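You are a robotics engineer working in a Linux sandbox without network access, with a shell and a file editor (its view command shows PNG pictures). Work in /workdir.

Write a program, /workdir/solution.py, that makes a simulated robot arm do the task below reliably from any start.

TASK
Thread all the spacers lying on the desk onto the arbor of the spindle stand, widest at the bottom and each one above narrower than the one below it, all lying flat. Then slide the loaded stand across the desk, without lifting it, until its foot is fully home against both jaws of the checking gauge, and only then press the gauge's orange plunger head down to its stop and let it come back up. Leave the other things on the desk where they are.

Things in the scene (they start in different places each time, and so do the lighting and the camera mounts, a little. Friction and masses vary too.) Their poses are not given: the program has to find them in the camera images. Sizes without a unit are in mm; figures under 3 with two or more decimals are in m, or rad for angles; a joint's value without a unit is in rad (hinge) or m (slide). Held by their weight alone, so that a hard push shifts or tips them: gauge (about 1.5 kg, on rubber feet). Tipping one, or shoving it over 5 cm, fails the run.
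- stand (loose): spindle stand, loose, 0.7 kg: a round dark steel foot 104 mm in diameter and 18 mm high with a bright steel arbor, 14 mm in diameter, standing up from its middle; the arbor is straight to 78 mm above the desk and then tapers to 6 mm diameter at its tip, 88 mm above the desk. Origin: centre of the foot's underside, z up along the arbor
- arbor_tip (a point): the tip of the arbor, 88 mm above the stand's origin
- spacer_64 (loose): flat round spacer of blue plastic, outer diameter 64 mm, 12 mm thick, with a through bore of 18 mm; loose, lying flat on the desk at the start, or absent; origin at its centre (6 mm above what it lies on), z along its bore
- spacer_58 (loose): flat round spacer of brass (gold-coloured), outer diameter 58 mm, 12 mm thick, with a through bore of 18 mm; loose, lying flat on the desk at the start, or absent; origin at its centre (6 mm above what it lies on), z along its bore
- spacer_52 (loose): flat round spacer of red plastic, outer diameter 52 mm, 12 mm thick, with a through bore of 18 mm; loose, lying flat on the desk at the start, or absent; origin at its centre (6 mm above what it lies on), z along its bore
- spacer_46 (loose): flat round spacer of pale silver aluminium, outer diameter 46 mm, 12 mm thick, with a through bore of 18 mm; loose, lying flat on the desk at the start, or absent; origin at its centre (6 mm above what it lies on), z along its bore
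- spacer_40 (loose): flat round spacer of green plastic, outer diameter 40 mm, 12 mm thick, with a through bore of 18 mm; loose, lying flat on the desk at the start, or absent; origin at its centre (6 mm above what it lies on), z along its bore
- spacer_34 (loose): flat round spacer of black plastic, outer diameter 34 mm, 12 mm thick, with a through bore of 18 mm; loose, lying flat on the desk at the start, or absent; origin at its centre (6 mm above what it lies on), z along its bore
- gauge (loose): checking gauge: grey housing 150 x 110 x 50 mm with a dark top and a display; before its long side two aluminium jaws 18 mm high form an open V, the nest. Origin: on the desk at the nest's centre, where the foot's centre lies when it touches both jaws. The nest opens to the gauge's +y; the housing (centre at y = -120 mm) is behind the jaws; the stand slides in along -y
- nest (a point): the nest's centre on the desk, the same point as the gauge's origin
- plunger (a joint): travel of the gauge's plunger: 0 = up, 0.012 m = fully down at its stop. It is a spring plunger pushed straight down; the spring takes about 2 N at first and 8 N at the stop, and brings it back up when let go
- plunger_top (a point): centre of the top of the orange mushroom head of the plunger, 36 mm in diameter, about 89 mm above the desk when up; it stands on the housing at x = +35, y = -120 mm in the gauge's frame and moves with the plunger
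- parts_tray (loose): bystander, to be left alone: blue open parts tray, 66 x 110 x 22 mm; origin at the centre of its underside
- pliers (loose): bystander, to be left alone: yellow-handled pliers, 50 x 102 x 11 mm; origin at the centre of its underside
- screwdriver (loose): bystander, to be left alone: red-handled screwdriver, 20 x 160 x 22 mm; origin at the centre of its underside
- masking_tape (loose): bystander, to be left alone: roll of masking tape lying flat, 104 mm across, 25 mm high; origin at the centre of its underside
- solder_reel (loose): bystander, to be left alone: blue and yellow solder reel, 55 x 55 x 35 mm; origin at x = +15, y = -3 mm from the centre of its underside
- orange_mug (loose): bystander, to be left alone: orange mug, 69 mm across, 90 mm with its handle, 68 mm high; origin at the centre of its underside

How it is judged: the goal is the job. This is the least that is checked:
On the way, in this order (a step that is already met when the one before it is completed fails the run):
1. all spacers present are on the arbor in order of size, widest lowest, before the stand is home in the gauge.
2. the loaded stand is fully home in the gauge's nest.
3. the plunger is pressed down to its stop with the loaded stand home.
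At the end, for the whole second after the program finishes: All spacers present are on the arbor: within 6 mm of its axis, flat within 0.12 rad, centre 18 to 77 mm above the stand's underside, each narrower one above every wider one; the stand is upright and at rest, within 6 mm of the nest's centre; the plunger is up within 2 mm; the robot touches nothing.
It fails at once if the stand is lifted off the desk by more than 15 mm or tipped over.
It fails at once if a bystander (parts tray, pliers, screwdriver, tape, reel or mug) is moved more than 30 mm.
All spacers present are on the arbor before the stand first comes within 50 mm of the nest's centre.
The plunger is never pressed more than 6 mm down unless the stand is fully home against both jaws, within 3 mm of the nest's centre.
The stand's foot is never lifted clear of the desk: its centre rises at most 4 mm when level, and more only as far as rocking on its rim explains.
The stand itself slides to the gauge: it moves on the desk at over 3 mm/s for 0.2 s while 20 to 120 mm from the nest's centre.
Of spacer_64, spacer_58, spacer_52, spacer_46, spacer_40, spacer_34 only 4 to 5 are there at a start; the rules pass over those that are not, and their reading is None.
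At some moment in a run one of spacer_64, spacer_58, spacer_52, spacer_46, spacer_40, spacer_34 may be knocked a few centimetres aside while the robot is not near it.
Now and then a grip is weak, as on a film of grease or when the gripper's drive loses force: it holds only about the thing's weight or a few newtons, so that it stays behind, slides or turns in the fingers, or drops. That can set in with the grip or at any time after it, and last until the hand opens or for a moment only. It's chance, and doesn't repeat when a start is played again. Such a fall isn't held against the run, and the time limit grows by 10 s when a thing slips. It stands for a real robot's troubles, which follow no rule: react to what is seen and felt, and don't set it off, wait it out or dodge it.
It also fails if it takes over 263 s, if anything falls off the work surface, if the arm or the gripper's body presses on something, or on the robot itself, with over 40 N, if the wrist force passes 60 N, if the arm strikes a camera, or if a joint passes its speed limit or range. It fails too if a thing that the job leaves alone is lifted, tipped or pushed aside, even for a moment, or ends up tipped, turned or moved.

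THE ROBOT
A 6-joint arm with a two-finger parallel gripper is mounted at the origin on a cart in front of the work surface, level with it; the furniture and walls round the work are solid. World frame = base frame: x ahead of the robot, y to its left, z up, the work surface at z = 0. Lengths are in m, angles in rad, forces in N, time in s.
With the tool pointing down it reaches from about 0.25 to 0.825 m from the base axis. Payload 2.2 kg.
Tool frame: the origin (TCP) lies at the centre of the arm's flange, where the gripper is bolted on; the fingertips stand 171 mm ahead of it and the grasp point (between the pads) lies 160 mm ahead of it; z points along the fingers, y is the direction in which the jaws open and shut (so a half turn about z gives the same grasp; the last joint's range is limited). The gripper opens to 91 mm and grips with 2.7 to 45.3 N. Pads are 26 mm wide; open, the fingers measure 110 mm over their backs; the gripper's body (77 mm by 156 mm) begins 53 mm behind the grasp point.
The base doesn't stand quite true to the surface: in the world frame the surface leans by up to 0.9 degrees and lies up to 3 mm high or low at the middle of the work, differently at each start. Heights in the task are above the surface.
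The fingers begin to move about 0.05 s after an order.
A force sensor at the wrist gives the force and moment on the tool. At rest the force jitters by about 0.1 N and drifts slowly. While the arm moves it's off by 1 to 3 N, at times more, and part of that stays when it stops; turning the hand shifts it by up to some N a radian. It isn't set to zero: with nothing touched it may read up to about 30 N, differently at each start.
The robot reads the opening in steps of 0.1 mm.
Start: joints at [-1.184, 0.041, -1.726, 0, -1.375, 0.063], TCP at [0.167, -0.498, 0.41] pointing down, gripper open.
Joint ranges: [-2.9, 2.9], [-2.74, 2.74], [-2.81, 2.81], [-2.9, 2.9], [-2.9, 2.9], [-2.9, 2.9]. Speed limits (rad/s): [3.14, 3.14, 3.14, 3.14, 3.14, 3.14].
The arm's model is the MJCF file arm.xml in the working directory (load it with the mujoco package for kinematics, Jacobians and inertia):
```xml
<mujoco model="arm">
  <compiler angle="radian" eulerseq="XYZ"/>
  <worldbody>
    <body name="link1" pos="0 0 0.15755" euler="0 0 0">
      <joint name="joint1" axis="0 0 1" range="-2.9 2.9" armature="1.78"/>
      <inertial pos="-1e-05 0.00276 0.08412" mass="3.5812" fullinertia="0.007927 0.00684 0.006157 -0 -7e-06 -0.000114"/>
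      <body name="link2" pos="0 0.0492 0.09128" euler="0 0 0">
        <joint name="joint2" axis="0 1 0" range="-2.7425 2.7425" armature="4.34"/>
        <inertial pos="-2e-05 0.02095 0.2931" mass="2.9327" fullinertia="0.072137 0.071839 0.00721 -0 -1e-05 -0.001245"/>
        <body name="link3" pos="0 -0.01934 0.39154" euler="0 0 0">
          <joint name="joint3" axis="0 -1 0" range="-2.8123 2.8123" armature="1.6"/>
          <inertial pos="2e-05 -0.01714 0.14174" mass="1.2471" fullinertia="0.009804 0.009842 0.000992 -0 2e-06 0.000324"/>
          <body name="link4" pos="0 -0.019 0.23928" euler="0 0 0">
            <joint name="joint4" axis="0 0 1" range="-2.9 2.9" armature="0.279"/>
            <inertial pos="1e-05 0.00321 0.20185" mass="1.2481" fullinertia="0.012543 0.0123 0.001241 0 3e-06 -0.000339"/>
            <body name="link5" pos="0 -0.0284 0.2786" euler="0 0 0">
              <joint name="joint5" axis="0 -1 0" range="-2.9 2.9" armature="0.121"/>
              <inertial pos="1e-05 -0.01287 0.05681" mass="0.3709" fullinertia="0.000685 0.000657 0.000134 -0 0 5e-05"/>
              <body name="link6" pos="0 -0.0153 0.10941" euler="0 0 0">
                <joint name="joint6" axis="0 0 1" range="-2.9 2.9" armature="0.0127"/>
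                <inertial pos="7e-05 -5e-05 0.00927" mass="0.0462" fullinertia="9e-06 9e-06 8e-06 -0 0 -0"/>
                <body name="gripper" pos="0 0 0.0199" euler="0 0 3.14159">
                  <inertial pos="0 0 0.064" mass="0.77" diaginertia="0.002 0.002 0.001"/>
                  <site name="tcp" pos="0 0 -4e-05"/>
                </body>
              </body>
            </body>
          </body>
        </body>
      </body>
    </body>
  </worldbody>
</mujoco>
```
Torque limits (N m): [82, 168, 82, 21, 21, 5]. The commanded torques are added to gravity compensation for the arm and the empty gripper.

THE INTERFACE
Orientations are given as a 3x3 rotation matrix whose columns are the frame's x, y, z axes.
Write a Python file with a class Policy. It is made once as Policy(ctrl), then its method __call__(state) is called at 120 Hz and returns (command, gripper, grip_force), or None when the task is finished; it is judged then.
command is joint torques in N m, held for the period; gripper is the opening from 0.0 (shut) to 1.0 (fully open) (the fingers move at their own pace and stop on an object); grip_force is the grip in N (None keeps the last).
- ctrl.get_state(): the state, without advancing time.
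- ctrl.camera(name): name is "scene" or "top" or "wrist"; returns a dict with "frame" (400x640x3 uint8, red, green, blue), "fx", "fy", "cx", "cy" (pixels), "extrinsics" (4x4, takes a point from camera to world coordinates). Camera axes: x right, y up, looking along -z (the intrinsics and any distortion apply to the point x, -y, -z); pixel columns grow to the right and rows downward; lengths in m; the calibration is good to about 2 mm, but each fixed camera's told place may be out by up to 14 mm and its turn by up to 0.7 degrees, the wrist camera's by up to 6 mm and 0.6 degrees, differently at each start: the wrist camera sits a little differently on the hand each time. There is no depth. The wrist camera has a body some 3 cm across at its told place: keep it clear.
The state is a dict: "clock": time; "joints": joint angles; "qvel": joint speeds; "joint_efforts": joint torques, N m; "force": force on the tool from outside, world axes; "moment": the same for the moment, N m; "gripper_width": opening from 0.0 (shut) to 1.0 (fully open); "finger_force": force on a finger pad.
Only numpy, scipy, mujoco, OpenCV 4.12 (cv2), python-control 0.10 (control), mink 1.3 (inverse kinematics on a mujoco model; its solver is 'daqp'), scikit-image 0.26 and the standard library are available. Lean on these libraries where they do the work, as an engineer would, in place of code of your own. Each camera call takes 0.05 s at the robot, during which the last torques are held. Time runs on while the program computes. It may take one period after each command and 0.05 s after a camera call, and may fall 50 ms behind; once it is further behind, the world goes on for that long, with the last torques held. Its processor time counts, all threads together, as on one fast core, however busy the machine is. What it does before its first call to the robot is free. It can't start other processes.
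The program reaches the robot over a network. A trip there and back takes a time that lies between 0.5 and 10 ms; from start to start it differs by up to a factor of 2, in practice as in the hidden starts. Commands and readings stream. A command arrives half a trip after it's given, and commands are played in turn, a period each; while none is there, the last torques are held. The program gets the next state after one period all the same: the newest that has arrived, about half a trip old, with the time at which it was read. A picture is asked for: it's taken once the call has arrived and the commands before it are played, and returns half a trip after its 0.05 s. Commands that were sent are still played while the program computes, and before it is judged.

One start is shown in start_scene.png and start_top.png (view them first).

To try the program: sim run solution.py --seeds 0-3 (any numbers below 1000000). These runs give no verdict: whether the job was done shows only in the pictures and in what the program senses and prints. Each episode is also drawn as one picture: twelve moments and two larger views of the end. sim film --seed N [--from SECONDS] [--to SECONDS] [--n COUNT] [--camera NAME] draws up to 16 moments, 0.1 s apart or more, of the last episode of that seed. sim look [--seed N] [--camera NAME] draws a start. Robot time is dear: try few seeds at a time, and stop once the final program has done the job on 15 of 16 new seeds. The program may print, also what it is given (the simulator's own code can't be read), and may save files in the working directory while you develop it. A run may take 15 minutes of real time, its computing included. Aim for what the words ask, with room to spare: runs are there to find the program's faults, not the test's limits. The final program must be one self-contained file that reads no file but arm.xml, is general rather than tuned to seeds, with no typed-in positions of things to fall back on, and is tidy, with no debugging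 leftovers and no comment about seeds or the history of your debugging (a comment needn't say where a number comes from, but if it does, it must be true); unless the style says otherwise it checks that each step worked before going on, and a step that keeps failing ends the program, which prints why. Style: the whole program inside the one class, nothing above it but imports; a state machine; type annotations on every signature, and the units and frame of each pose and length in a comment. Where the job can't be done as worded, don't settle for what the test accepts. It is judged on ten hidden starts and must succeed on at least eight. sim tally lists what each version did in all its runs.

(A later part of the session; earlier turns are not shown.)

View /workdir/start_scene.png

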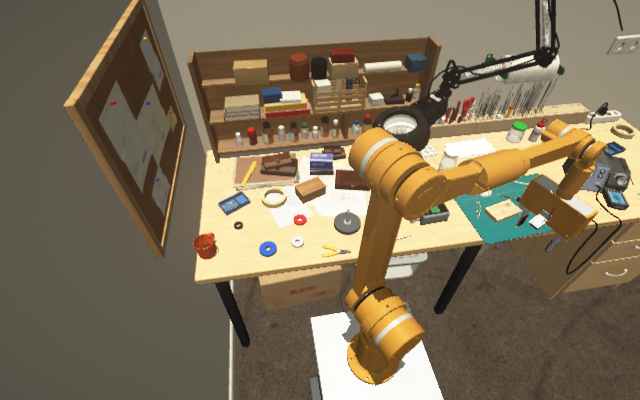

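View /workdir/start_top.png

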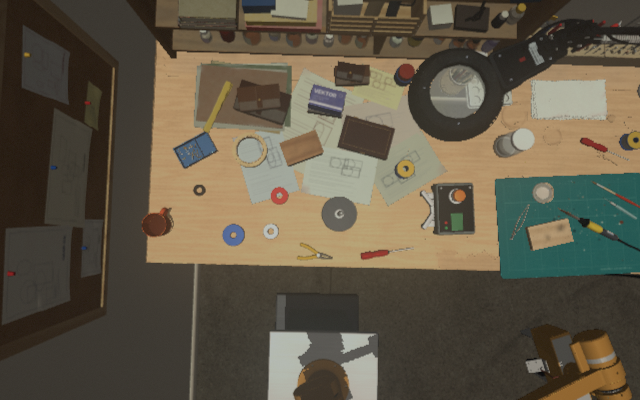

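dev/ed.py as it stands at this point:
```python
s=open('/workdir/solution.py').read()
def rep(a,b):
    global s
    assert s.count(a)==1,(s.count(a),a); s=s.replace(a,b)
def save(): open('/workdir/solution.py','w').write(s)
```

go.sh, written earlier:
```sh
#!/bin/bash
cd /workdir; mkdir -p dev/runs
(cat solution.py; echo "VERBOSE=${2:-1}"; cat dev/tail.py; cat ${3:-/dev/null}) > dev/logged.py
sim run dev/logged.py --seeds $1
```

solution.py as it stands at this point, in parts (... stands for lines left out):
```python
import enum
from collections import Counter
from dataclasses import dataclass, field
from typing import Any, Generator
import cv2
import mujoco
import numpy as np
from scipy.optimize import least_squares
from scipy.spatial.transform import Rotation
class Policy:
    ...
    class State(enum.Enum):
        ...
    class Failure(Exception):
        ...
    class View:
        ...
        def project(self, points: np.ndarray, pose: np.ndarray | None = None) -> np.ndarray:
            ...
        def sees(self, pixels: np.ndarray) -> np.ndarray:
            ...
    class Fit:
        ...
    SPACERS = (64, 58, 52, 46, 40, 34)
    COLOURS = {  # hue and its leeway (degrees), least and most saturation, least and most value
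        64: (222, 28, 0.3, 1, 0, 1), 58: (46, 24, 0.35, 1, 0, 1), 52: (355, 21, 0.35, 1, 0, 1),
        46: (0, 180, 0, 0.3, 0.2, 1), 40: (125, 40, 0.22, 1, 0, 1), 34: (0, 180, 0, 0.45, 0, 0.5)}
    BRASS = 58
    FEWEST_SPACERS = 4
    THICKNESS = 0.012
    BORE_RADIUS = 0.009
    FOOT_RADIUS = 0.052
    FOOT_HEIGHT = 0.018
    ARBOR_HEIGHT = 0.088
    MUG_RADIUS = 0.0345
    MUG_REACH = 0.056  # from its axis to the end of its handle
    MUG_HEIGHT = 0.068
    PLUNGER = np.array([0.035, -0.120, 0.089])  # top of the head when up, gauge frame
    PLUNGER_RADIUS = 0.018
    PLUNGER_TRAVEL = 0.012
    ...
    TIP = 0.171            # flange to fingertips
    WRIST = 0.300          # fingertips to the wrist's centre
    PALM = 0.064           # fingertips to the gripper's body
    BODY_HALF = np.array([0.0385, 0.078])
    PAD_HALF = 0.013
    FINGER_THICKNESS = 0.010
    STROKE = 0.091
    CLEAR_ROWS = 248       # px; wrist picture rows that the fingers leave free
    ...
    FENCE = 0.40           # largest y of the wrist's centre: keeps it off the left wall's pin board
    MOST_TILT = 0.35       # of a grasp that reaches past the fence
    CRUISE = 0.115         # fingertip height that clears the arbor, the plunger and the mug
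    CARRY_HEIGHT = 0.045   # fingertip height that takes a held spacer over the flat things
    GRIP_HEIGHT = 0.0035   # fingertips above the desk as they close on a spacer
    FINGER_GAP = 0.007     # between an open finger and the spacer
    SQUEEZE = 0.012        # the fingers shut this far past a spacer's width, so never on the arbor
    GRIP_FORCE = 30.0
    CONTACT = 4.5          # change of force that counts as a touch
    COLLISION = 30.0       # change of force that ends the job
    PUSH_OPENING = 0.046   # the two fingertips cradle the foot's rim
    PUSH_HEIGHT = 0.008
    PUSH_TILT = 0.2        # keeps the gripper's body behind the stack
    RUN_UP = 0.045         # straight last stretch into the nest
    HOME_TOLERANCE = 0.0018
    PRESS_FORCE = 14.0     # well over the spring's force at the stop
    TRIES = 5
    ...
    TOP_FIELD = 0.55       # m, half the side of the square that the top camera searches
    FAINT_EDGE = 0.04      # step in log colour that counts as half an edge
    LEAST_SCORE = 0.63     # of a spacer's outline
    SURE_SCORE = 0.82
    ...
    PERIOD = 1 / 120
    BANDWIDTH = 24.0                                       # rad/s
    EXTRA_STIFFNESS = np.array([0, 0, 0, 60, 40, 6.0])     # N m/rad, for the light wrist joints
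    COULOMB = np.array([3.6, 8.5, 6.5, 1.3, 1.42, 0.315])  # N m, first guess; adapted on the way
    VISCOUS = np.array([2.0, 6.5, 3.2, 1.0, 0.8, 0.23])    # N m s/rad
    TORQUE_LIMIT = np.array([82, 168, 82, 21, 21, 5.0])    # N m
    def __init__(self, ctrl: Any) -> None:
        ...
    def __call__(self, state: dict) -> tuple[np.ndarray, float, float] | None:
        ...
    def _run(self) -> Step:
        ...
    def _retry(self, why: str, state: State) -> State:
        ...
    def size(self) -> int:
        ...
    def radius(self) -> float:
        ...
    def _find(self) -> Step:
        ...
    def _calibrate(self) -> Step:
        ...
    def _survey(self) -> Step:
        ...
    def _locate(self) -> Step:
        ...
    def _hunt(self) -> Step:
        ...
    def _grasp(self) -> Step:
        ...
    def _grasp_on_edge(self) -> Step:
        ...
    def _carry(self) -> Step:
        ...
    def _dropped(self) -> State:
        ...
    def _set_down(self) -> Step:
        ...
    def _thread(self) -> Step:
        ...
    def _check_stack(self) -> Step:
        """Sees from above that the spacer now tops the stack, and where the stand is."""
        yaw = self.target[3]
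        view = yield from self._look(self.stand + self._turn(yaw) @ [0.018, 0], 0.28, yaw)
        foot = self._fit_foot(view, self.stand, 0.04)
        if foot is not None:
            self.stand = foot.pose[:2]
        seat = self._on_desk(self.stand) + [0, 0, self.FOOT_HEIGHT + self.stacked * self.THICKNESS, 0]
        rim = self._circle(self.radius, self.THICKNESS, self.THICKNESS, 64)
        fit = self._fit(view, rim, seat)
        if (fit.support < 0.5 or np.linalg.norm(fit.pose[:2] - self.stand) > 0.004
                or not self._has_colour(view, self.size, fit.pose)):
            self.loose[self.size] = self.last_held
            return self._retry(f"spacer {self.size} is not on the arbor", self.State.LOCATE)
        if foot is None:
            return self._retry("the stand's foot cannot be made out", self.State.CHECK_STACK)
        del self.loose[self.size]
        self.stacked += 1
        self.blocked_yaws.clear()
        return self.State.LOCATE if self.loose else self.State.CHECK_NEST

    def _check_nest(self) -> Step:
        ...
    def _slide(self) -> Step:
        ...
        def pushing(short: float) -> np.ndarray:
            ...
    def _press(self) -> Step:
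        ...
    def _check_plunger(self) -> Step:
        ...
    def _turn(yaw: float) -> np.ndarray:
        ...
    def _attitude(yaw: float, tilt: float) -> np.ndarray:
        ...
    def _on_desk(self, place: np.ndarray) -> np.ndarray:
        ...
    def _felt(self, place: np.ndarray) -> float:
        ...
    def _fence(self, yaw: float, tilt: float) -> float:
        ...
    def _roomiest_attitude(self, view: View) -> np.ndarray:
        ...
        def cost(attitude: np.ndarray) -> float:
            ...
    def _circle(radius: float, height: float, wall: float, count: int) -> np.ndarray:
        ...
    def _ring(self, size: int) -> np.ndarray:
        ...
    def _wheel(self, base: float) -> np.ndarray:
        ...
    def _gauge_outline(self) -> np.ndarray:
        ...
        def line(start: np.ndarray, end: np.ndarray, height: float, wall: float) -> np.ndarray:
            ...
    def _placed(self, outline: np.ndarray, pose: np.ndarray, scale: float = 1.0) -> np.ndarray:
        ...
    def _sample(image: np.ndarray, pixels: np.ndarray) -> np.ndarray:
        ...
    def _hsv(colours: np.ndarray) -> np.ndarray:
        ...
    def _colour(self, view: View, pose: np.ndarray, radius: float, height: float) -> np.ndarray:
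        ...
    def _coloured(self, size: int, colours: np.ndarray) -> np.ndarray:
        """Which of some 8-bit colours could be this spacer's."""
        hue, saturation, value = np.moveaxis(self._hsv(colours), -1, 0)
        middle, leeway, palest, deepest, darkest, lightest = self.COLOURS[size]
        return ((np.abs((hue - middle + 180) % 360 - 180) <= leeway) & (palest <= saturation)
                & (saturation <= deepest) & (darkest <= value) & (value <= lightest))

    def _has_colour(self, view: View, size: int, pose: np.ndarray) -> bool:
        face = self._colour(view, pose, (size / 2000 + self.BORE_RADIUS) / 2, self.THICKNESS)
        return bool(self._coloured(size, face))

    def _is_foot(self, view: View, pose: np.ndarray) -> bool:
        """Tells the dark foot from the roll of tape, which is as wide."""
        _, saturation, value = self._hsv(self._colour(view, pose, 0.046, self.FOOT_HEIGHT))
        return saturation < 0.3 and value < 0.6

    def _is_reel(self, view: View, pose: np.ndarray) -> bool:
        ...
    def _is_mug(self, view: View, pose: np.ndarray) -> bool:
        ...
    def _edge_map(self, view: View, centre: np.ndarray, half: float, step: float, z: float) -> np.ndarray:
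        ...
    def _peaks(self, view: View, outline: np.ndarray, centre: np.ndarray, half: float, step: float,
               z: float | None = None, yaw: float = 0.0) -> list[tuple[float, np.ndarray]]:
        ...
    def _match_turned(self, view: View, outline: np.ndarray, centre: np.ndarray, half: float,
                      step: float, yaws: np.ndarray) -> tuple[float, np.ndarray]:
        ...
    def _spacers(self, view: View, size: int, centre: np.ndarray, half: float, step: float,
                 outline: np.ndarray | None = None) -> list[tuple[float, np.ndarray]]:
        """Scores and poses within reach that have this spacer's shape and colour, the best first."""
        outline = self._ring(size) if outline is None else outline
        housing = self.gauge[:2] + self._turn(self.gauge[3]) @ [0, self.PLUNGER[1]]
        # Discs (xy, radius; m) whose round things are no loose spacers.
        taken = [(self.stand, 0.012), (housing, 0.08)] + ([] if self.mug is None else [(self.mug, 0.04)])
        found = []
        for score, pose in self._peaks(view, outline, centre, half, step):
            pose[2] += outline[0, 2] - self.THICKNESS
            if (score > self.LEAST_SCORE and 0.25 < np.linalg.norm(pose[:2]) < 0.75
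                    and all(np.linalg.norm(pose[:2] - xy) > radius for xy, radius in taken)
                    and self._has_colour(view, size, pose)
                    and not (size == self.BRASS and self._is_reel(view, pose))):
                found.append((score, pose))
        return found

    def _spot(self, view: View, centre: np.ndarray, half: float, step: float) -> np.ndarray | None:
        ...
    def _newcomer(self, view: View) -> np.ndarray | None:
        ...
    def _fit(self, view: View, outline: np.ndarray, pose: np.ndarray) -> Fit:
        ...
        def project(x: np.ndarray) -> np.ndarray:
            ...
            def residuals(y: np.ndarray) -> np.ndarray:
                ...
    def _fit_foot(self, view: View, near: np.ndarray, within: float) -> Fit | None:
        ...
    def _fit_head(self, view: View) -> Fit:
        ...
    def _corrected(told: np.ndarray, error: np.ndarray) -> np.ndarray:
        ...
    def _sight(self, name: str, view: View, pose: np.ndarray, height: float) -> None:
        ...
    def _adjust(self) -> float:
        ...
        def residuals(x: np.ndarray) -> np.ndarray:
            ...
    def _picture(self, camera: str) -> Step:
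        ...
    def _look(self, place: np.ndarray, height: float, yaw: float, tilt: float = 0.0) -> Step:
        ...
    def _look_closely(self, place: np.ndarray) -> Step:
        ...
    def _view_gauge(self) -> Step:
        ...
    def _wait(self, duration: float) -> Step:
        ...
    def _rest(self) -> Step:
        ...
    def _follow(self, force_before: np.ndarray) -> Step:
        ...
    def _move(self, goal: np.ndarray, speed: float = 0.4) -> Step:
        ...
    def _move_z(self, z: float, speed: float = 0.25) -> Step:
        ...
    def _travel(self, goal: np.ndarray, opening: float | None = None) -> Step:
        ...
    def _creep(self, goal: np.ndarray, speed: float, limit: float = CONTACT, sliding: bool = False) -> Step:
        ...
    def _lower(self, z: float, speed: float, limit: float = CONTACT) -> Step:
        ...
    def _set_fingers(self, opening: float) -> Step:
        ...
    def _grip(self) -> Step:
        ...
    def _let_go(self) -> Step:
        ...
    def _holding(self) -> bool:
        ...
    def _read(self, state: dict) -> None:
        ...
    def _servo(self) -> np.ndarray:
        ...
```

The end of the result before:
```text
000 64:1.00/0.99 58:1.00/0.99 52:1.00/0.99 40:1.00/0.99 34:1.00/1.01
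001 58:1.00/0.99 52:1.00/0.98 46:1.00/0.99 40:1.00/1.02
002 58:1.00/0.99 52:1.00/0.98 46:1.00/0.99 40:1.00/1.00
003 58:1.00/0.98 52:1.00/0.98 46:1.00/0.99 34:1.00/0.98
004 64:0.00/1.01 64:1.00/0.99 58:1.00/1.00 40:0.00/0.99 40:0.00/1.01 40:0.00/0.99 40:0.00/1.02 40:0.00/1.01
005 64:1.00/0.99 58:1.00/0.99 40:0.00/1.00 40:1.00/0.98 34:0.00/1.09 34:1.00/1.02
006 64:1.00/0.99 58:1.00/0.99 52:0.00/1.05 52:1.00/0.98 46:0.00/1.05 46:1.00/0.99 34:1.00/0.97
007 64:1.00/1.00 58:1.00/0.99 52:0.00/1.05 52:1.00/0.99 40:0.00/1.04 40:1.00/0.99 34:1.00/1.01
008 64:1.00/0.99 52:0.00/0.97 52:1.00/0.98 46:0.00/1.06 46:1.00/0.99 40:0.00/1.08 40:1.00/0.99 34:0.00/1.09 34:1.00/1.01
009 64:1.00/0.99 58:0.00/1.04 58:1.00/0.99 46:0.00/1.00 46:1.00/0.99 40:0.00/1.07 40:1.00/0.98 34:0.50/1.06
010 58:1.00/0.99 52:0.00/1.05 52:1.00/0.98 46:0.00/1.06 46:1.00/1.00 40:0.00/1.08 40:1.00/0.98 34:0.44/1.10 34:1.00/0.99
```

```bash
cd /workdir; python - <<'E' && echo EDITED
import sys; sys.path.insert(0,'dev')
from ed import *
rep('''    def _has_colour(self, view: View, size: int, pose: np.ndarray) -> bool:
        face = self._colour(view, pose, (size / 2000 + self.BORE_RADIUS) / 2, self.THICKNESS)
        return bool(self._coloured(size, face))
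''','''    def _colour_share(self, view: View, size: int, pose: np.ndarray) -> float:
        """How much of the way round its face a spacer in this pose shows its colour."""
        face = self._placed(self._circle((size / 2000 + self.BORE_RADIUS) / 2, self.THICKNESS, 0, 32), pose)
        return float(self._coloured(size, self._sample(view.rgb, view.project(face))).mean())
''')
rep("or not self._has_colour(view, self.size, fit.pose)):","or self._colour_share(view, self.size, fit.pose) < 0.8):")
rep("and self._has_colour(view, size, pose)","and self._colour_share(view, size, pose) > 0.5")
save()
E
cat > dev/i2.py <<'E'
_Log=Policy
class Policy(_Log):
    did=set()
    def _check_nest(s):
        yield
        return s.State.DONE
    def _grasp(s):
        s.GRIP_FORCE=30.
        if s.size==58 and 'g' not in s.did:
            s.did.add('g'); s.loose[58]=s.loose[58]+s._turn(s.attitude[0])@[.012,0]; s.GRIP_FORCE=2.7; print('INJECT weak off-centre')
        return (yield from super()._grasp())
    def _thread(s):
        k={2:.008,3:.004}.get(s.stacked)
        if k and s.stacked not in s.did: s.did.add(s.stacked); s.held[0]+=k; print('INJECT offset',k)
        return (yield from super()._thread())
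E
dev/go.sh 9 1 dev/i2.py | cut -c1-170 | grep -v -e CALIB -e ' FIND' -e SURVEY; cat solution.py
```

```text
EDITED
seed 9: ran (104.78 s, 1.29 s of it while the program computed)
  peaks (forces smoothed over 0.04 s; joint_speed as a share of its limit): {'wrist_N': 7.91, 'joint_speed': 0.63}
  printed:
    0.0  
    16.3 LOCATE att [-1.2217 -0.    ] lean False <64:0.98> [n96 r64 434.4,376.1 s0.990 q1.00] <58:0.69>
    21.1 GRASP w 62.4 dz 2.5 ff 30.0
    24.6 CARRY held [-0.0774  0.2127 -3.1143] tip [523.3476  95.0543] [n96 r64 522.9,96.3 s0.988 q0.74]
    29.8 THREAD z 27.5
    31.2 CHECK_STACK feel 2.2 [n96 r104 554.2,-4.2 s0.997 q0.98] [n64 r64 553.7,-3.7 s0.991 q1.00]
    INJECT weak off-centre
    32.7 LOCATE att [0. 0.] lean False <58:0.94> [n96 r58 424.8,269.9 s1.001 q0.84]
    37.0 GRASP w 57.9 dz -0.6 ff 2.7
    39.5 s: spacer 58 has shifted in the fingers; trying again
    39.5 CARRY held [ 0.3241  0.     -3.0253] tip [514.5599  88.5923] [n96 r58 501.8,88.3 s0.991 q0.70]
    44.9 s: spacer 58 had to be laid down; trying again
    44.9 SET_DOWN 
    46.5 LOCATE att [0. 0.] lean False <58:0.96> [n96 r58 413.4,269.4 s0.996 q0.95]
    50.7 GRASP w 57.3 dz -0.5 ff 30.0
    53.3 CARRY held [ 0.3376  0.     -3.1129] tip [507.9598  86.1286] [n96 r58 507.0,86.1 s0.993 q0.68]
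    58.3 THREAD z 34.6
    59.6 CHECK_STACK feel 2.0 [n96 r104 554.2,-4.3 s0.998 q0.97] [n64 r58 554.4,-3.7 s0.991 q1.00]
    60.7 LOCATE att [0. 0.] lean False <40:0.96> [n96 r40 543.3,158.5 s0.983 q0.98]
    65.0 GRASP w 38.4 dz -0.1 ff 30.0
    INJECT offset 0.008
    66.3 CARRY held [ 8.2385  0.     -3.182 ] tip [548.1301  87.5895] [n96 r40 547.1,87.4 s0.980 q0.66]
    70.0 s: spacer 40 caught on the arbor's tip; trying again
    70.0 THREAD z 103.3
    75.2 s: spacer 40 had to be laid down; trying again
    75.2 SET_DOWN 
    76.8 LOCATE att [0. 0.] lean False <40:0.96> [n96 r40 543.8,158.3 s0.983 q0.96]
    81.1 GRASP w 38.4 dz -0.3 ff 30.0
    82.4 CARRY held [ 0.3149  0.     -3.2279] tip [548.3277  87.7305] [n96 r40 547.4,87.6 s0.980 q0.67]
    87.0 THREAD z 46.8
    88.3 CHECK_STACK feel 2.2 [n96 r104 554.3,-4.3 s0.997 q0.98] [n64 r40 554.5,-4.2 s0.982 q1.00]
    89.8 s: spacer 34 has moved; trying again
    90.6 LOCATE att [0. 0.] lean False <34:0.97> <34:0.98> [n96 r34 506.1,318.2 s0.982 q0.99]
    94.9 GRASP w 32.4 dz -0.5 ff 30.0
    INJECT offset 0.004
    97.8 CARRY held [ 4.1094  0.     -3.2008] tip [541.0304  83.9317] [n96 r34 540.0,83.8 s0.970 q0.72]
    102.0 THREAD z 58.7
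    103.2 CHECK_STACK feel 2.2 [n96 r104 552.0,-4.0 s0.997 q1.00] [n64 r34 550.8,-4.0 s0.984 q0.97]
    Done: 4 spacers threaded, stand home, plunger pressed and up.
    103.3 CHECK_NEST rel [ 45.9775 266.8361] yaw 0.1047
    103.5 DONE 
    dev/runs/011_456295.pkl [0.5812 0.7928 1.0097 1.0304 0.8852 0.8338]
seed 9 drawn, picture: /workdir/pics/film_15_9.png
1 run
import enum
from collections import Counter
from dataclasses import dataclass, field
from typing import Any, Generator

import cv2
import mujoco
import numpy as np
from scipy.optimize import least_squares
from scipy.spatial.transform import Rotation


class Policy:
    """Threads the spacers on the stand, slides it into the gauge and presses the plunger.

    A state machine: each state is a generator that yields once per control period and
    returns the next state. The top camera gives rough places; the wrist camera, calibrated
    on the stand, gives exact ones; the force sensor ends every move that ends in contact.

    Units are m, rad, N and s. Places are in the world frame unless a comment says otherwise.
    A hand pose is [x, y, z, yaw, tilt]: the point between the fingertips, the heading of the
    tool's x axis (the camera's side), and how far the fingers lean from straight down that way.
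    A thing's pose is [x, y, z, yaw] of the centre of its underside (the gauge: of its origin).
    An outline has a row [x, y, z, nx, ny, wall] per point of an edge, in the thing's frame:
    the point (m), the edge's outward normal, and the height of the wall below the edge (m).
    """

    class State(enum.Enum):
        FIND = enum.auto()
        CALIBRATE = enum.auto()
        SURVEY = enum.auto()
        LOCATE = enum.auto()
        HUNT = enum.auto()
        GRASP = enum.auto()
        GRASP_ON_EDGE = enum.auto()
        CARRY = enum.auto()
        SET_DOWN = enum.auto()
        THREAD = enum.auto()
        CHECK_STACK = enum.auto()
        CHECK_NEST = enum.auto()
        SLIDE = enum.auto()
        PRESS = enum.auto()
        CHECK_PLUNGER = enum.auto()
        DONE = enum.auto()

    class Failure(Exception):
        """The job cannot go on; the message says why."""

    @dataclass
    class View:
        """A picture, and the camera that took it."""
        rgb: np.ndarray
        log: np.ndarray     # log of the colours, so that edges in shadow count as much as in light
        focal: np.ndarray   # px
        centre: np.ndarray  # px
        told: np.ndarray    # 4x4, camera to world, as reported (m)
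        pose: np.ndarray    # 4x4, camera to world, as calibrated (m)
        rows: int           # px; the rows from here down are hidden by the hand
        edges: dict = field(default_factory=dict)  # cache of rectified edge maps

        def project(self, points: np.ndarray, pose: np.ndarray | None = None) -> np.ndarray:
            """World points (m) to pixels."""
            pose = self.pose if pose is None else pose
            local = (points - pose[:3, 3]) @ pose[:3, :3]
            return self.centre + self.focal * local[..., :2] * [-1, 1] / local[..., 2:]

        def sees(self, pixels: np.ndarray) -> np.ndarray:
            return ((pixels > 2) & (pixels < [self.rgb.shape[1] - 3, self.rows - 3])).all(-1)

    @dataclass
    class Fit:
        """An outline laid on a picture."""
        pose: np.ndarray  # thing's pose, world frame (m, rad)
        scale: float      # apparent size over nominal size
        support: float    # share of the outline that lies on an edge in the picture

    Step = Generator[None, None, Any]

    # The things (m; heights are above the desk). Spacers go by their diameter in mm.
    SPACERS = (64, 58, 52, 46, 40, 34)
    COLOURS = {  # hue and its leeway (degrees), least and most saturation, least and most value
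        64: (222, 28, 0.3, 1, 0, 1), 58: (46, 24, 0.35, 1, 0, 1), 52: (355, 21, 0.35, 1, 0, 1),
        46: (0, 180, 0, 0.3, 0.2, 1), 40: (125, 40, 0.22, 1, 0, 1), 34: (0, 180, 0, 0.45, 0, 0.5)}
    BRASS = 58
    FEWEST_SPACERS = 4
    THICKNESS = 0.012
    BORE_RADIUS = 0.009
    FOOT_RADIUS = 0.052
    FOOT_HEIGHT = 0.018
    ARBOR_HEIGHT = 0.088
    MUG_RADIUS = 0.0345
    MUG_REACH = 0.056  # from its axis to the end of its handle
    MUG_HEIGHT = 0.068
    PLUNGER = np.array([0.035, -0.120, 0.089])  # top of the head when up, gauge frame
    PLUNGER_RADIUS = 0.018
    PLUNGER_TRAVEL = 0.012

    # The hand (m, tool frame).
    TIP = 0.171            # flange to fingertips
    WRIST = 0.300          # fingertips to the wrist's centre
    PALM = 0.064           # fingertips to the gripper's body
    BODY_HALF = np.array([0.0385, 0.078])
    PAD_HALF = 0.013
    FINGER_THICKNESS = 0.010
    STROKE = 0.091
    CLEAR_ROWS = 248       # px; wrist picture rows that the fingers leave free

    # How the job is done (m, rad, N).
    FENCE = 0.40           # largest y of the wrist's centre: keeps it off the left wall's pin board
    MOST_TILT = 0.35       # of a grasp that reaches past the fence
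    CRUISE = 0.115         # fingertip height that clears the arbor, the plunger and the mug
    CARRY_HEIGHT = 0.045   # fingertip height that takes a held spacer over the flat things
    GRIP_HEIGHT = 0.0035   # fingertips above the desk as they close on a spacer
    FINGER_GAP = 0.007     # between an open finger and the spacer
    SQUEEZE = 0.012        # the fingers shut this far past a spacer's width, so never on the arbor
    GRIP_FORCE = 30.0
    CONTACT = 4.5          # change of force that counts as a touch
    COLLISION = 30.0       # change of force that ends the job
    PUSH_OPENING = 0.046   # the two fingertips cradle the foot's rim
    PUSH_HEIGHT = 0.008
    PUSH_TILT = 0.2        # keeps the gripper's body behind the stack
    RUN_UP = 0.045         # straight last stretch into the nest
    HOME_TOLERANCE = 0.0018
    PRESS_FORCE = 14.0     # well over the spring's force at the stop
    TRIES = 5

    # Vision.
    TOP_FIELD = 0.55       # m, half the side of the square that the top camera searches
    FAINT_EDGE = 0.04      # step in log colour that counts as half an edge
    LEAST_SCORE = 0.63     # of a spacer's outline
    SURE_SCORE = 0.82

    # The servo.
    PERIOD = 1 / 120
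    BANDWIDTH = 24.0                                       # rad/s
    EXTRA_STIFFNESS = np.array([0, 0, 0, 60, 40, 6.0])     # N m/rad, for the light wrist joints
    COULOMB = np.array([3.6, 8.5, 6.5, 1.3, 1.42, 0.315])  # N m, first guess; adapted on the way
    VISCOUS = np.array([2.0, 6.5, 3.2, 1.0, 0.8, 0.23])    # N m s/rad
    TORQUE_LIMIT = np.array([82, 168, 82, 21, 21, 5.0])    # N m

    def __init__(self, ctrl: Any) -> None:
        cv2.setNumThreads(1)
        self.ctrl = ctrl
        self.model = mujoco.MjModel.from_xml_path("arm.xml")
        self.model.opt.gravity[:] = 0  # the robot compensates gravity itself
        self.data = mujoco.MjData(self.model)
        self.gauge_outline = self._gauge_outline()
        self.foot_outline = self._circle(self.FOOT_RADIUS, self.FOOT_HEIGHT, self.FOOT_HEIGHT, 96)

        state = ctrl.get_state()
        self.force = np.array(state["force"])  # N, world axes, smoothed, with the sensor's offset
        self._read(state)
        self.target = np.r_[self.tip, np.arctan2(self.axes[1, 0], self.axes[0, 0]), 0]  # hand pose
        self.parking = self.target.copy()  # hand pose that is out of the top camera's way
        self.speed = np.zeros(5)         # of the target, per s
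        self.acceleration = np.zeros(5)  # of the target, per s^2
        self.integral = np.zeros(6)      # N m
        self.coulomb = self.COULOMB.copy()
        self.resting = False             # no torque: the joints' friction holds the arm still
        self.opening = self.STROKE       # m, ordered

        # Wrist camera in the tool frame (m) as told, and its error: a shift (m) and a rotation
        # vector (rad) in the camera's frame.
        self.mount = np.zeros(3)
        self.mount_error = np.zeros(6)
        self.plane = np.zeros(3)         # desk as seen: height at the origin (m), x and y slopes
        self.feel = 0.0                  # m, felt height of the desk over its seen height
        self.sightings: list[tuple[str, Policy.View, np.ndarray, float]] = []  # name, view, px, m
        self.landmarks: dict[str, np.ndarray] = {}  # xy (m) of the things sighted
        self.touches: list[np.ndarray] = []         # points (m) where the fingertips met the desk

        self.stand = np.zeros(2)                    # xy (m)
        self.gauge = np.zeros(4)                    # thing's pose
        self.mug: np.ndarray | None = None          # xy (m)
        self.first_view: Policy.View | None = None  # the top camera's, before anything was moved
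        self.top_error = np.zeros(2)                # m, to add to the xy that the top camera gives
        self.hints: list[np.ndarray] = []           # xy (m) of what the top camera took for spacers
        self.loose: dict[int, np.ndarray] = {}      # xy (m) of the spacers still to thread
        self.clearing: dict[int, np.ndarray] = {}   # xy (m) where each lay at first: free once it is up
        self.stacked = 0
        self.leaning = False                        # the spacer in turn lies on something else
        self.attitude = np.zeros(2)                 # yaw and tilt (rad) of the grasp
        self.blocked_yaws: list[float] = []
        self.held = np.zeros(3)                     # m, fingertips to spacer's underside, world axes
        self.last_held = np.zeros(2)                # xy (m) where it was last in the fingers
        self.seated = False                         # the last push was felt to end on the jaws
        self.head_before = np.zeros(2)              # xy (m) where the plunger's head showed unpressed
        self.setbacks: Counter[str] = Counter()
        self.state = self.State.FIND
        self.machine = self._run()

    def __call__(self, state: dict) -> tuple[np.ndarray, float, float] | None:
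        self._read(state)
        try:
            next(self.machine)
        except StopIteration:
            return None
        torque = np.zeros(6) if self.resting else self._servo()
        return torque, self.opening / self.STROKE, self.GRIP_FORCE

    # ------------------------------------------------------------------ state machine

    def _run(self) -> Step:
        handlers = {
            self.State.FIND: self._find,
            self.State.CALIBRATE: self._calibrate,
            self.State.SURVEY: self._survey,
            self.State.LOCATE: self._locate,
            self.State.HUNT: self._hunt,
            self.State.GRASP: self._grasp,
            self.State.GRASP_ON_EDGE: self._grasp_on_edge,
            self.State.CARRY: self._carry,
            self.State.SET_DOWN: self._set_down,
            self.State.THREAD: self._thread,
            self.State.CHECK_STACK: self._check_stack,
            self.State.CHECK_NEST: self._check_nest,
            self.State.SLIDE: self._slide,
            self.State.PRESS: self._press,
            self.State.CHECK_PLUNGER: self._check_plunger,
        }
        try:
            while self.state is not self.State.DONE:
                self.state = yield from handlers[self.state]()
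            print(f"Done: {self.stacked} spacers threaded, stand home, plunger pressed and up.")
        except self.Failure as failure:
            print(f"Stopped in {self.state.name}: {failure}")
        yield from self._rest()

    def _retry(self, why: str, state: State) -> State:
        """Notes a setback and names the state to go on from; ends the job if it keeps coming."""
        self.setbacks[why] += 1
        if self.setbacks[why] >= self.TRIES:
            raise self.Failure(f"{why} ({self.TRIES} times)")
        print(f"{self.clock:.1f} s: {why}; trying again")
        return state

    @property
    def size(self) -> int:
        """Diameter (mm) of the spacer whose turn it is."""
        return max(self.loose)

    @property
    def radius(self) -> float:
        """Radius (m) of the spacer whose turn it is."""
        return self.size / 2000

    def _find(self) -> Step:
        """Rough places of everything, from the top camera."""
        view = self.first_view = yield from self._picture("top")
        centre, half = view.pose[:2, 3], self.TOP_FIELD
        stands = [pose for score, pose in self._peaks(view, self.foot_outline, centre, half, 0.003)
                  if score > 0.65 and self._is_foot(view, pose)]
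        score, self.gauge = self._match_turned(view, self.gauge_outline, centre, half, 0.004,
                                               np.radians(np.arange(-180, 180, 6)))
< truncated lines 303-861 >
...        mask &= np.linalg.norm(places - place, axis=2) > 0.04  # where the others are or were
        mask = cv2.morphologyEx(mask.astype(np.uint8), cv2.MORPH_OPEN, np.ones((3, 3), np.uint8))
        count, labels, stats, _ = cv2.connectedComponentsWithStats(mask)
        if count < 2:
            return None
        return places[labels == 1 + stats[1:, cv2.CC_STAT_AREA].argmax()].mean(0)

    def _fit(self, view: View, outline: np.ndarray, pose: np.ndarray) -> Fit:
        """Refines x, y, yaw and apparent size of an outline on the nearest edges in the picture."""
        def project(x: np.ndarray) -> np.ndarray:
            return view.project(self._placed(outline, np.r_[x[:2], pose[2], x[2]], x[3]))

        x = np.r_[pose[:2], pose[3], 1.0]
        index = np.arange(len(outline))
        for reach in (4.0, 2.5, 2.0):  # px, searched each side of the outline
            points = self._placed(outline, np.r_[x[:2], pose[2], x[2]], x[3])
            outward = np.c_[outline[:, 3:5] @ self._turn(x[2]).T, np.zeros(len(outline))]
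            pixels = view.project(points)
            along = view.project(points + 1e-4 * np.cross(outward, [0, 0, 1])) - pixels
            normal = along[:, ::-1] * [-1, 1] / np.linalg.norm(along, axis=1, keepdims=True)
            # Where a wall shows as a sliver, its two edges cannot be told apart.
            wall = np.abs(((view.project(points - outline[:, 5:] * [0, 0, 1]) - pixels) * normal).sum(1))
            facing = ((view.pose[:3, 3] - points) * outward).sum(1) > 0
            usable = view.sees(pixels) & ~(facing & (wall > 0.7) & (wall < 3.5))

            offsets = np.arange(-reach - 1, reach + 1.1, 0.5)
            profile = self._sample(view.log, pixels[:, None] + offsets[:, None] * normal[:, None])
            slope = np.linalg.norm(profile[:, 2:] - profile[:, :-2], axis=2)
            before, here, after = slope[:, :-2], slope[:, 1:-1], slope[:, 2:]
            offsets = offsets[2:-2]
            merit = np.sqrt(here) * ((here >= before) & (here > after)) * np.exp(-0.5 * (offsets / reach) ** 2)
            best = index, merit.argmax(1)
            bend = np.minimum((before - 2 * here + after)[best], -1e-6)
            edge = pixels + normal * (offsets[best[1]] + 0.25 * (before - after)[best] / bend)[:, None]
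            found = usable & (merit[best] > 0.15)

            def residuals(y: np.ndarray) -> np.ndarray:
                misses = ((project(y) - edge) * normal).sum(1)[found]
                return np.r_[misses, 100 * (y[:2] - pose[:2]), 10 * (y[2] - pose[3]), 10 * (y[3] - 1)]

            result = least_squares(residuals, x, loss="cauchy", f_scale=reach / 4,
                                   x_scale=[1e-3, 1e-3, 1e-2, 1e-2], max_nfev=12)
            x = result.x
        support = np.sum(np.abs(result.fun[:-4]) < 1.0) / max(usable.sum(), len(outline) / 2)
        return self.Fit(np.r_[x[:2], pose[2], x[2]], float(x[3]), float(support))

    def _fit_foot(self, view: View, near: np.ndarray, within: float) -> Fit | None:
        """The stand's foot within a distance (m) of xy (m); None if it is not seen there."""
        score, pose = self._peaks(view, self.foot_outline, near, self.FOOT_RADIUS + within, 0.001)[0]
        fit = self._fit(view, self.foot_outline, pose)
        return fit if score > 0.4 and fit.support > 0.5 else None

    def _fit_head(self, view: View) -> Fit:
        """The plunger's head, taken to be up."""
        place = self.gauge[:2] + self._turn(self.gauge[3]) @ self.PLUNGER[:2]
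        rim = self._circle(self.PLUNGER_RADIUS, self.PLUNGER[2], 0, 64)
        return self._fit(view, rim, self._peaks(view, rim, place, 0.028, 0.0007)[0][1])

    # ------------------------------------------------------------------ calibration

    @staticmethod
    def _corrected(told: np.ndarray, error: np.ndarray) -> np.ndarray:
        correction = np.eye(4)
        correction[:3, :3] = cv2.Rodrigues(error[3:])[0]
        correction[:3, 3] = error[:3]
        return told @ correction

    def _sight(self, name: str, view: View, pose: np.ndarray, height: float) -> None:
        """Keeps the pixel of the centre of a thing's upper face, so high (m) above the desk."""
        self.sightings.append((name, view, view.project(pose[:3] + [0, 0, height]), height))
        self.landmarks[name] = pose[:2]

    def _adjust(self) -> float:
        """Fits the camera's mount and the desk to all sightings and touches; gives the median miss (px)."""
        names = list(self.landmarks)
        middle = np.r_[1, self.stand]

        def residuals(x: np.ndarray) -> np.ndarray:
            error, plane, feel = x[:6], x[6:9], x[9]
            places = dict(zip(names, x[10:].reshape(-1, 2)))
            correction = self._corrected(np.eye(4), error)
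            misses = [view.project(np.r_[places[name], plane @ np.r_[1, places[name]] + height],
                                   view.told @ correction) - pixel
                      for name, view, pixel, height in self.sightings]
            felt = [(plane @ np.r_[1, point[:2]] + feel - point[2]) / 0.001 for point in self.touches]
            priors = np.r_[error[:3] / 0.02, error[3:] / 0.03, plane @ middle / 0.02, plane[1:] / 0.04,
                           feel / 0.008]
            return np.r_[np.ravel(misses), felt, priors]

        start = np.r_[self.mount_error, self.plane, self.feel, np.ravel([self.landmarks[n] for n in names])]
        result = least_squares(residuals, start, loss="soft_l1", f_scale=0.4, x_scale=1e-3, max_nfev=40)
        self.mount_error, self.plane, self.feel = result.x[:6], result.x[6:9], float(result.x[9])
        self.landmarks = dict(zip(names, result.x[10:].reshape(-1, 2)))
        return float(np.median(np.abs(result.fun[:2 * len(self.sightings)])))

    # ------------------------------------------------------------------ looking

    def _picture(self, camera: str) -> Step:
        """Takes a picture with the arm at rest; it stays so while the picture is worked on."""
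        yield from self._rest()
        shot = self.ctrl.camera(camera)
        rgb, told, on_hand = shot["frame"], np.array(shot["extrinsics"]), camera == "wrist"
        return self.View(rgb, np.log(rgb.astype(np.float32) + 20), np.array([shot["fx"], shot["fy"]]),
                         np.array([shot["cx"], shot["cy"]]), told,
                         self._corrected(told, self.mount_error) if on_hand else told,
                         self.CLEAR_ROWS if on_hand else rgb.shape[0])

    def _look(self, place: np.ndarray, height: float, yaw: float, tilt: float = 0.0) -> Step:
        """Takes a picture with the wrist camera at a height (m) over xy (m)."""
        camera = np.r_[place, self._on_desk(place)[2] + height]
        tip = camera + self._attitude(yaw, tilt) @ ([0, 0, self.TIP] - self.mount)
        tip[1] = min(tip[1], self._fence(yaw, tilt))
        yield from self._travel(np.r_[tip, yaw, tilt], self.STROKE)
        return (yield from self._picture("wrist"))

    def _look_closely(self, place: np.ndarray) -> Step:
        """A picture of a spacer at xy (m) from straight above."""
        return (yield from self._look(place + [0.01, 0], 0.27, 0))

    def _view_gauge(self) -> Step:
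        """A picture with both the housing and the nest in it."""
        place = self.gauge[:2] + self._turn(self.gauge[3]) @ [0.03, -0.025]
        return (yield from self._look(place, 0.35, float(self.gauge[3])))

    # ------------------------------------------------------------------ moving

    def _wait(self, duration: float) -> Step:
        end = self.clock + duration
        while self.clock < end:
            yield

    def _rest(self) -> Step:
        yield from self._wait(0.12)
        self.resting = True
        yield from self._wait(0.06)

    def _follow(self, force_before: np.ndarray) -> Step:
        """One period of following the target, inside the fence and on the watch for collisions."""
        if self.target[1] > self._fence(*self.target[3:]):
            self.target[1], self.speed[1], self.acceleration[1] = self._fence(*self.target[3:]), 0, 0
        self.resting = False
        yield
        if self.loose and self._holding():
            self.last_held = self.tip[:2].copy()
        if np.linalg.norm(self.force - force_before) > self.COLLISION:
            self.target[:3] = self.tip - 0.003 * self.speed[:3] / (np.linalg.norm(self.speed[:3]) + 1e-9)
            self.speed, self.acceleration = np.zeros(5), np.zeros(5)
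            raise self.Failure("the hand ran into something")

    def _move(self, goal: np.ndarray, speed: float = 0.4) -> Step:
        """Goes straight to a hand pose with minimum jerk, at no more than a speed (m/s)."""
        start, change = self.target.copy(), goal - self.target
        length, angle = np.linalg.norm(change[:3]), np.abs(change[3:]).max()
        if length < 1e-4 and angle < 1e-3:
            return
        swing = np.arctan2(goal[1], goal[0]) - np.arctan2(start[1], start[0])
        angle = max(angle, abs(swing), abs(swing - change[3]))  # the first and the last joint's turn
        duration = max(1.875 * length / speed, np.sqrt(4 * length), 0.95 * angle, np.sqrt(1.2 * angle), 0.3)
        yield  # the clock is stale after a picture
        began, force_before, u = self.clock, self.force.copy(), 0.0
        while u < 1:
            u = min((self.clock - began) / duration, 1.0)
            self.target = start + change * u ** 3 * (10 - 15 * u + 6 * u * u)
            self.speed = change * 30 * (u * (1 - u)) ** 2 / duration
            self.acceleration = change * 60 * u * (1 - u) * (1 - 2 * u) / duration ** 2
            yield from self._follow(force_before)

    def _move_z(self, z: float, speed: float = 0.25) -> Step:
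        yield from self._move(np.r_[self.target[:2], z, self.target[3:]], speed)

    def _travel(self, goal: np.ndarray, opening: float | None = None) -> Step:
        """Goes to a hand pose over the top of everything, setting the fingers (m) once up there."""
        clear = self._felt(goal[:2]) + self.CRUISE
        if self.target[2] < clear - 0.005:
            yield from self._move_z(clear)
        if opening is not None:
            self.opening = opening
        yield from self._move(np.r_[goal[:2], max(goal[2], clear), goal[3:]])
        yield from self._move(goal, 0.25)

    def _creep(self, goal: np.ndarray, speed: float, limit: float = CONTACT, sliding: bool = False) -> Step:
        """Goes slowly (m/s) towards a hand pose; stops and returns True if resisted by over a limit (N).

        When sliding a load, the force is counted from what the first stretch takes.
        """
        yield from self._wait(0.15)
        start, change = self.target.copy(), goal - self.target
        length = np.linalg.norm(change[:3])
        way = change[:3] / max(length, 1e-9)
        began, force_before, covered, resisted = self.clock, self.force.copy(), 0.0, False
        while covered < length and not resisted:
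            now = speed * min(1.0, (self.clock - began) / 0.15 + 0.1, np.sqrt((length - covered) / speed / 0.1) + 0.1)
            covered = min(covered + now * self.PERIOD, length)
            self.target, self.speed = start + change * covered / length, change * now / length
            yield from self._follow(force_before)
            if sliding and covered < 0.0015:
                force_before += 0.15 * (self.force - force_before)
            resisted = (force_before - self.force) @ way > limit
        self.speed = np.zeros(5)
        return resisted

    def _lower(self, z: float, speed: float, limit: float = CONTACT) -> Step:
        return (yield from self._creep(np.r_[self.target[:2], z, self.target[3:]], speed, limit))

    def _set_fingers(self, opening: float) -> Step:
        """Orders an opening (m) and waits until the fingers stand still."""
        self.opening = opening
        yield from self._wait(0.15)
        for _ in range(20):
            before = self.width
            yield from self._wait(0.1)
            if abs(self.width - before) < 0.0003:
                return

    def _grip(self) -> Step:
        """Closes on the spacer and tells whether it is held; if not, opens again."""
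        self.last_held = self.tip[:2].copy()
        yield from self._set_fingers(2 * self.radius - self.SQUEEZE)
        if self._holding():
            return True
        yield from self._let_go()
        return False

    def _let_go(self) -> Step:
        yield from self._set_fingers(2 * (self.radius + self.FINGER_GAP))

    def _holding(self) -> bool:
        return abs(self.width - 2 * self.radius) < 0.004

    # ------------------------------------------------------------------ servo

    def _read(self, state: dict) -> None:
        self.clock = state["clock"]
        self.width = state["gripper_width"] * self.STROKE  # m
        self.force += 0.4 * (state["force"] - self.force)
        self.data.qpos[:], self.data.qvel[:] = state["joints"], state["qvel"]
        mujoco.mj_forward(self.model, self.data)
        self.axes = self.data.site_xmat[0].reshape(3, 3).copy()          # tool axes, world frame
        self.tip = self.data.site_xpos[0] + self.TIP * self.axes[:, 2]   # m, between the fingertips

    def _servo(self) -> np.ndarray:
        """Computed-torque tracking of the target, with the joints' friction fed forward."""
        jacobian, jacobian_rate = np.zeros((2, 6, 6))
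        body = self.model.site_bodyid[0]
        mujoco.mj_jac(self.model, self.data, jacobian[:3], jacobian[3:], self.tip, body)
        mujoco.mj_jacDot(self.model, self.data, jacobian_rate[:3], jacobian_rate[3:], self.tip, body)
        yaw, tilt = self.target[3:]
        to_twist = np.zeros((6, 5))
        to_twist[:3, :3], to_twist[5, 3], to_twist[3:5, 4] = np.eye(3), 1, (np.sin(yaw), -np.cos(yaw))
        inverse = np.linalg.inv(jacobian)
        turn = Rotation.from_matrix(self._attitude(yaw, tilt) @ self.axes.T).as_rotvec()
        error = inverse @ np.r_[self.target[:3] - self.tip, turn]
        rate = inverse @ to_twist @ self.speed
        acceleration = inverse @ (to_twist @ self.acceleration - jacobian_rate @ rate)

        spring, rest = np.zeros((2, 6))
        mujoco.mj_mulM(self.model, self.data, spring, self.BANDWIDTH ** 2 * error)
        mujoco.mj_mulM(self.model, self.data, rest, acceleration + 1.7 * self.BANDWIDTH * (rate - self.data.qvel))
        spring += self.EXTRA_STIFFNESS * error
        direction = np.tanh(rate / 0.002)
        self.integral = np.clip(self.integral + 4 * spring * self.PERIOD, -1.5 * self.COULOMB, 1.5 * self.COULOMB)
        self.coulomb = np.clip(self.coulomb + 2 * spring * direction * self.PERIOD,
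                               0.4 * self.COULOMB, 1.8 * self.COULOMB)
        friction = self.coulomb * direction + self.VISCOUS * rate
        torque = spring + rest + self.data.qfrc_bias + self.integral + friction
        return np.clip(torque, -self.TORQUE_LIMIT, self.TORQUE_LIMIT)
```

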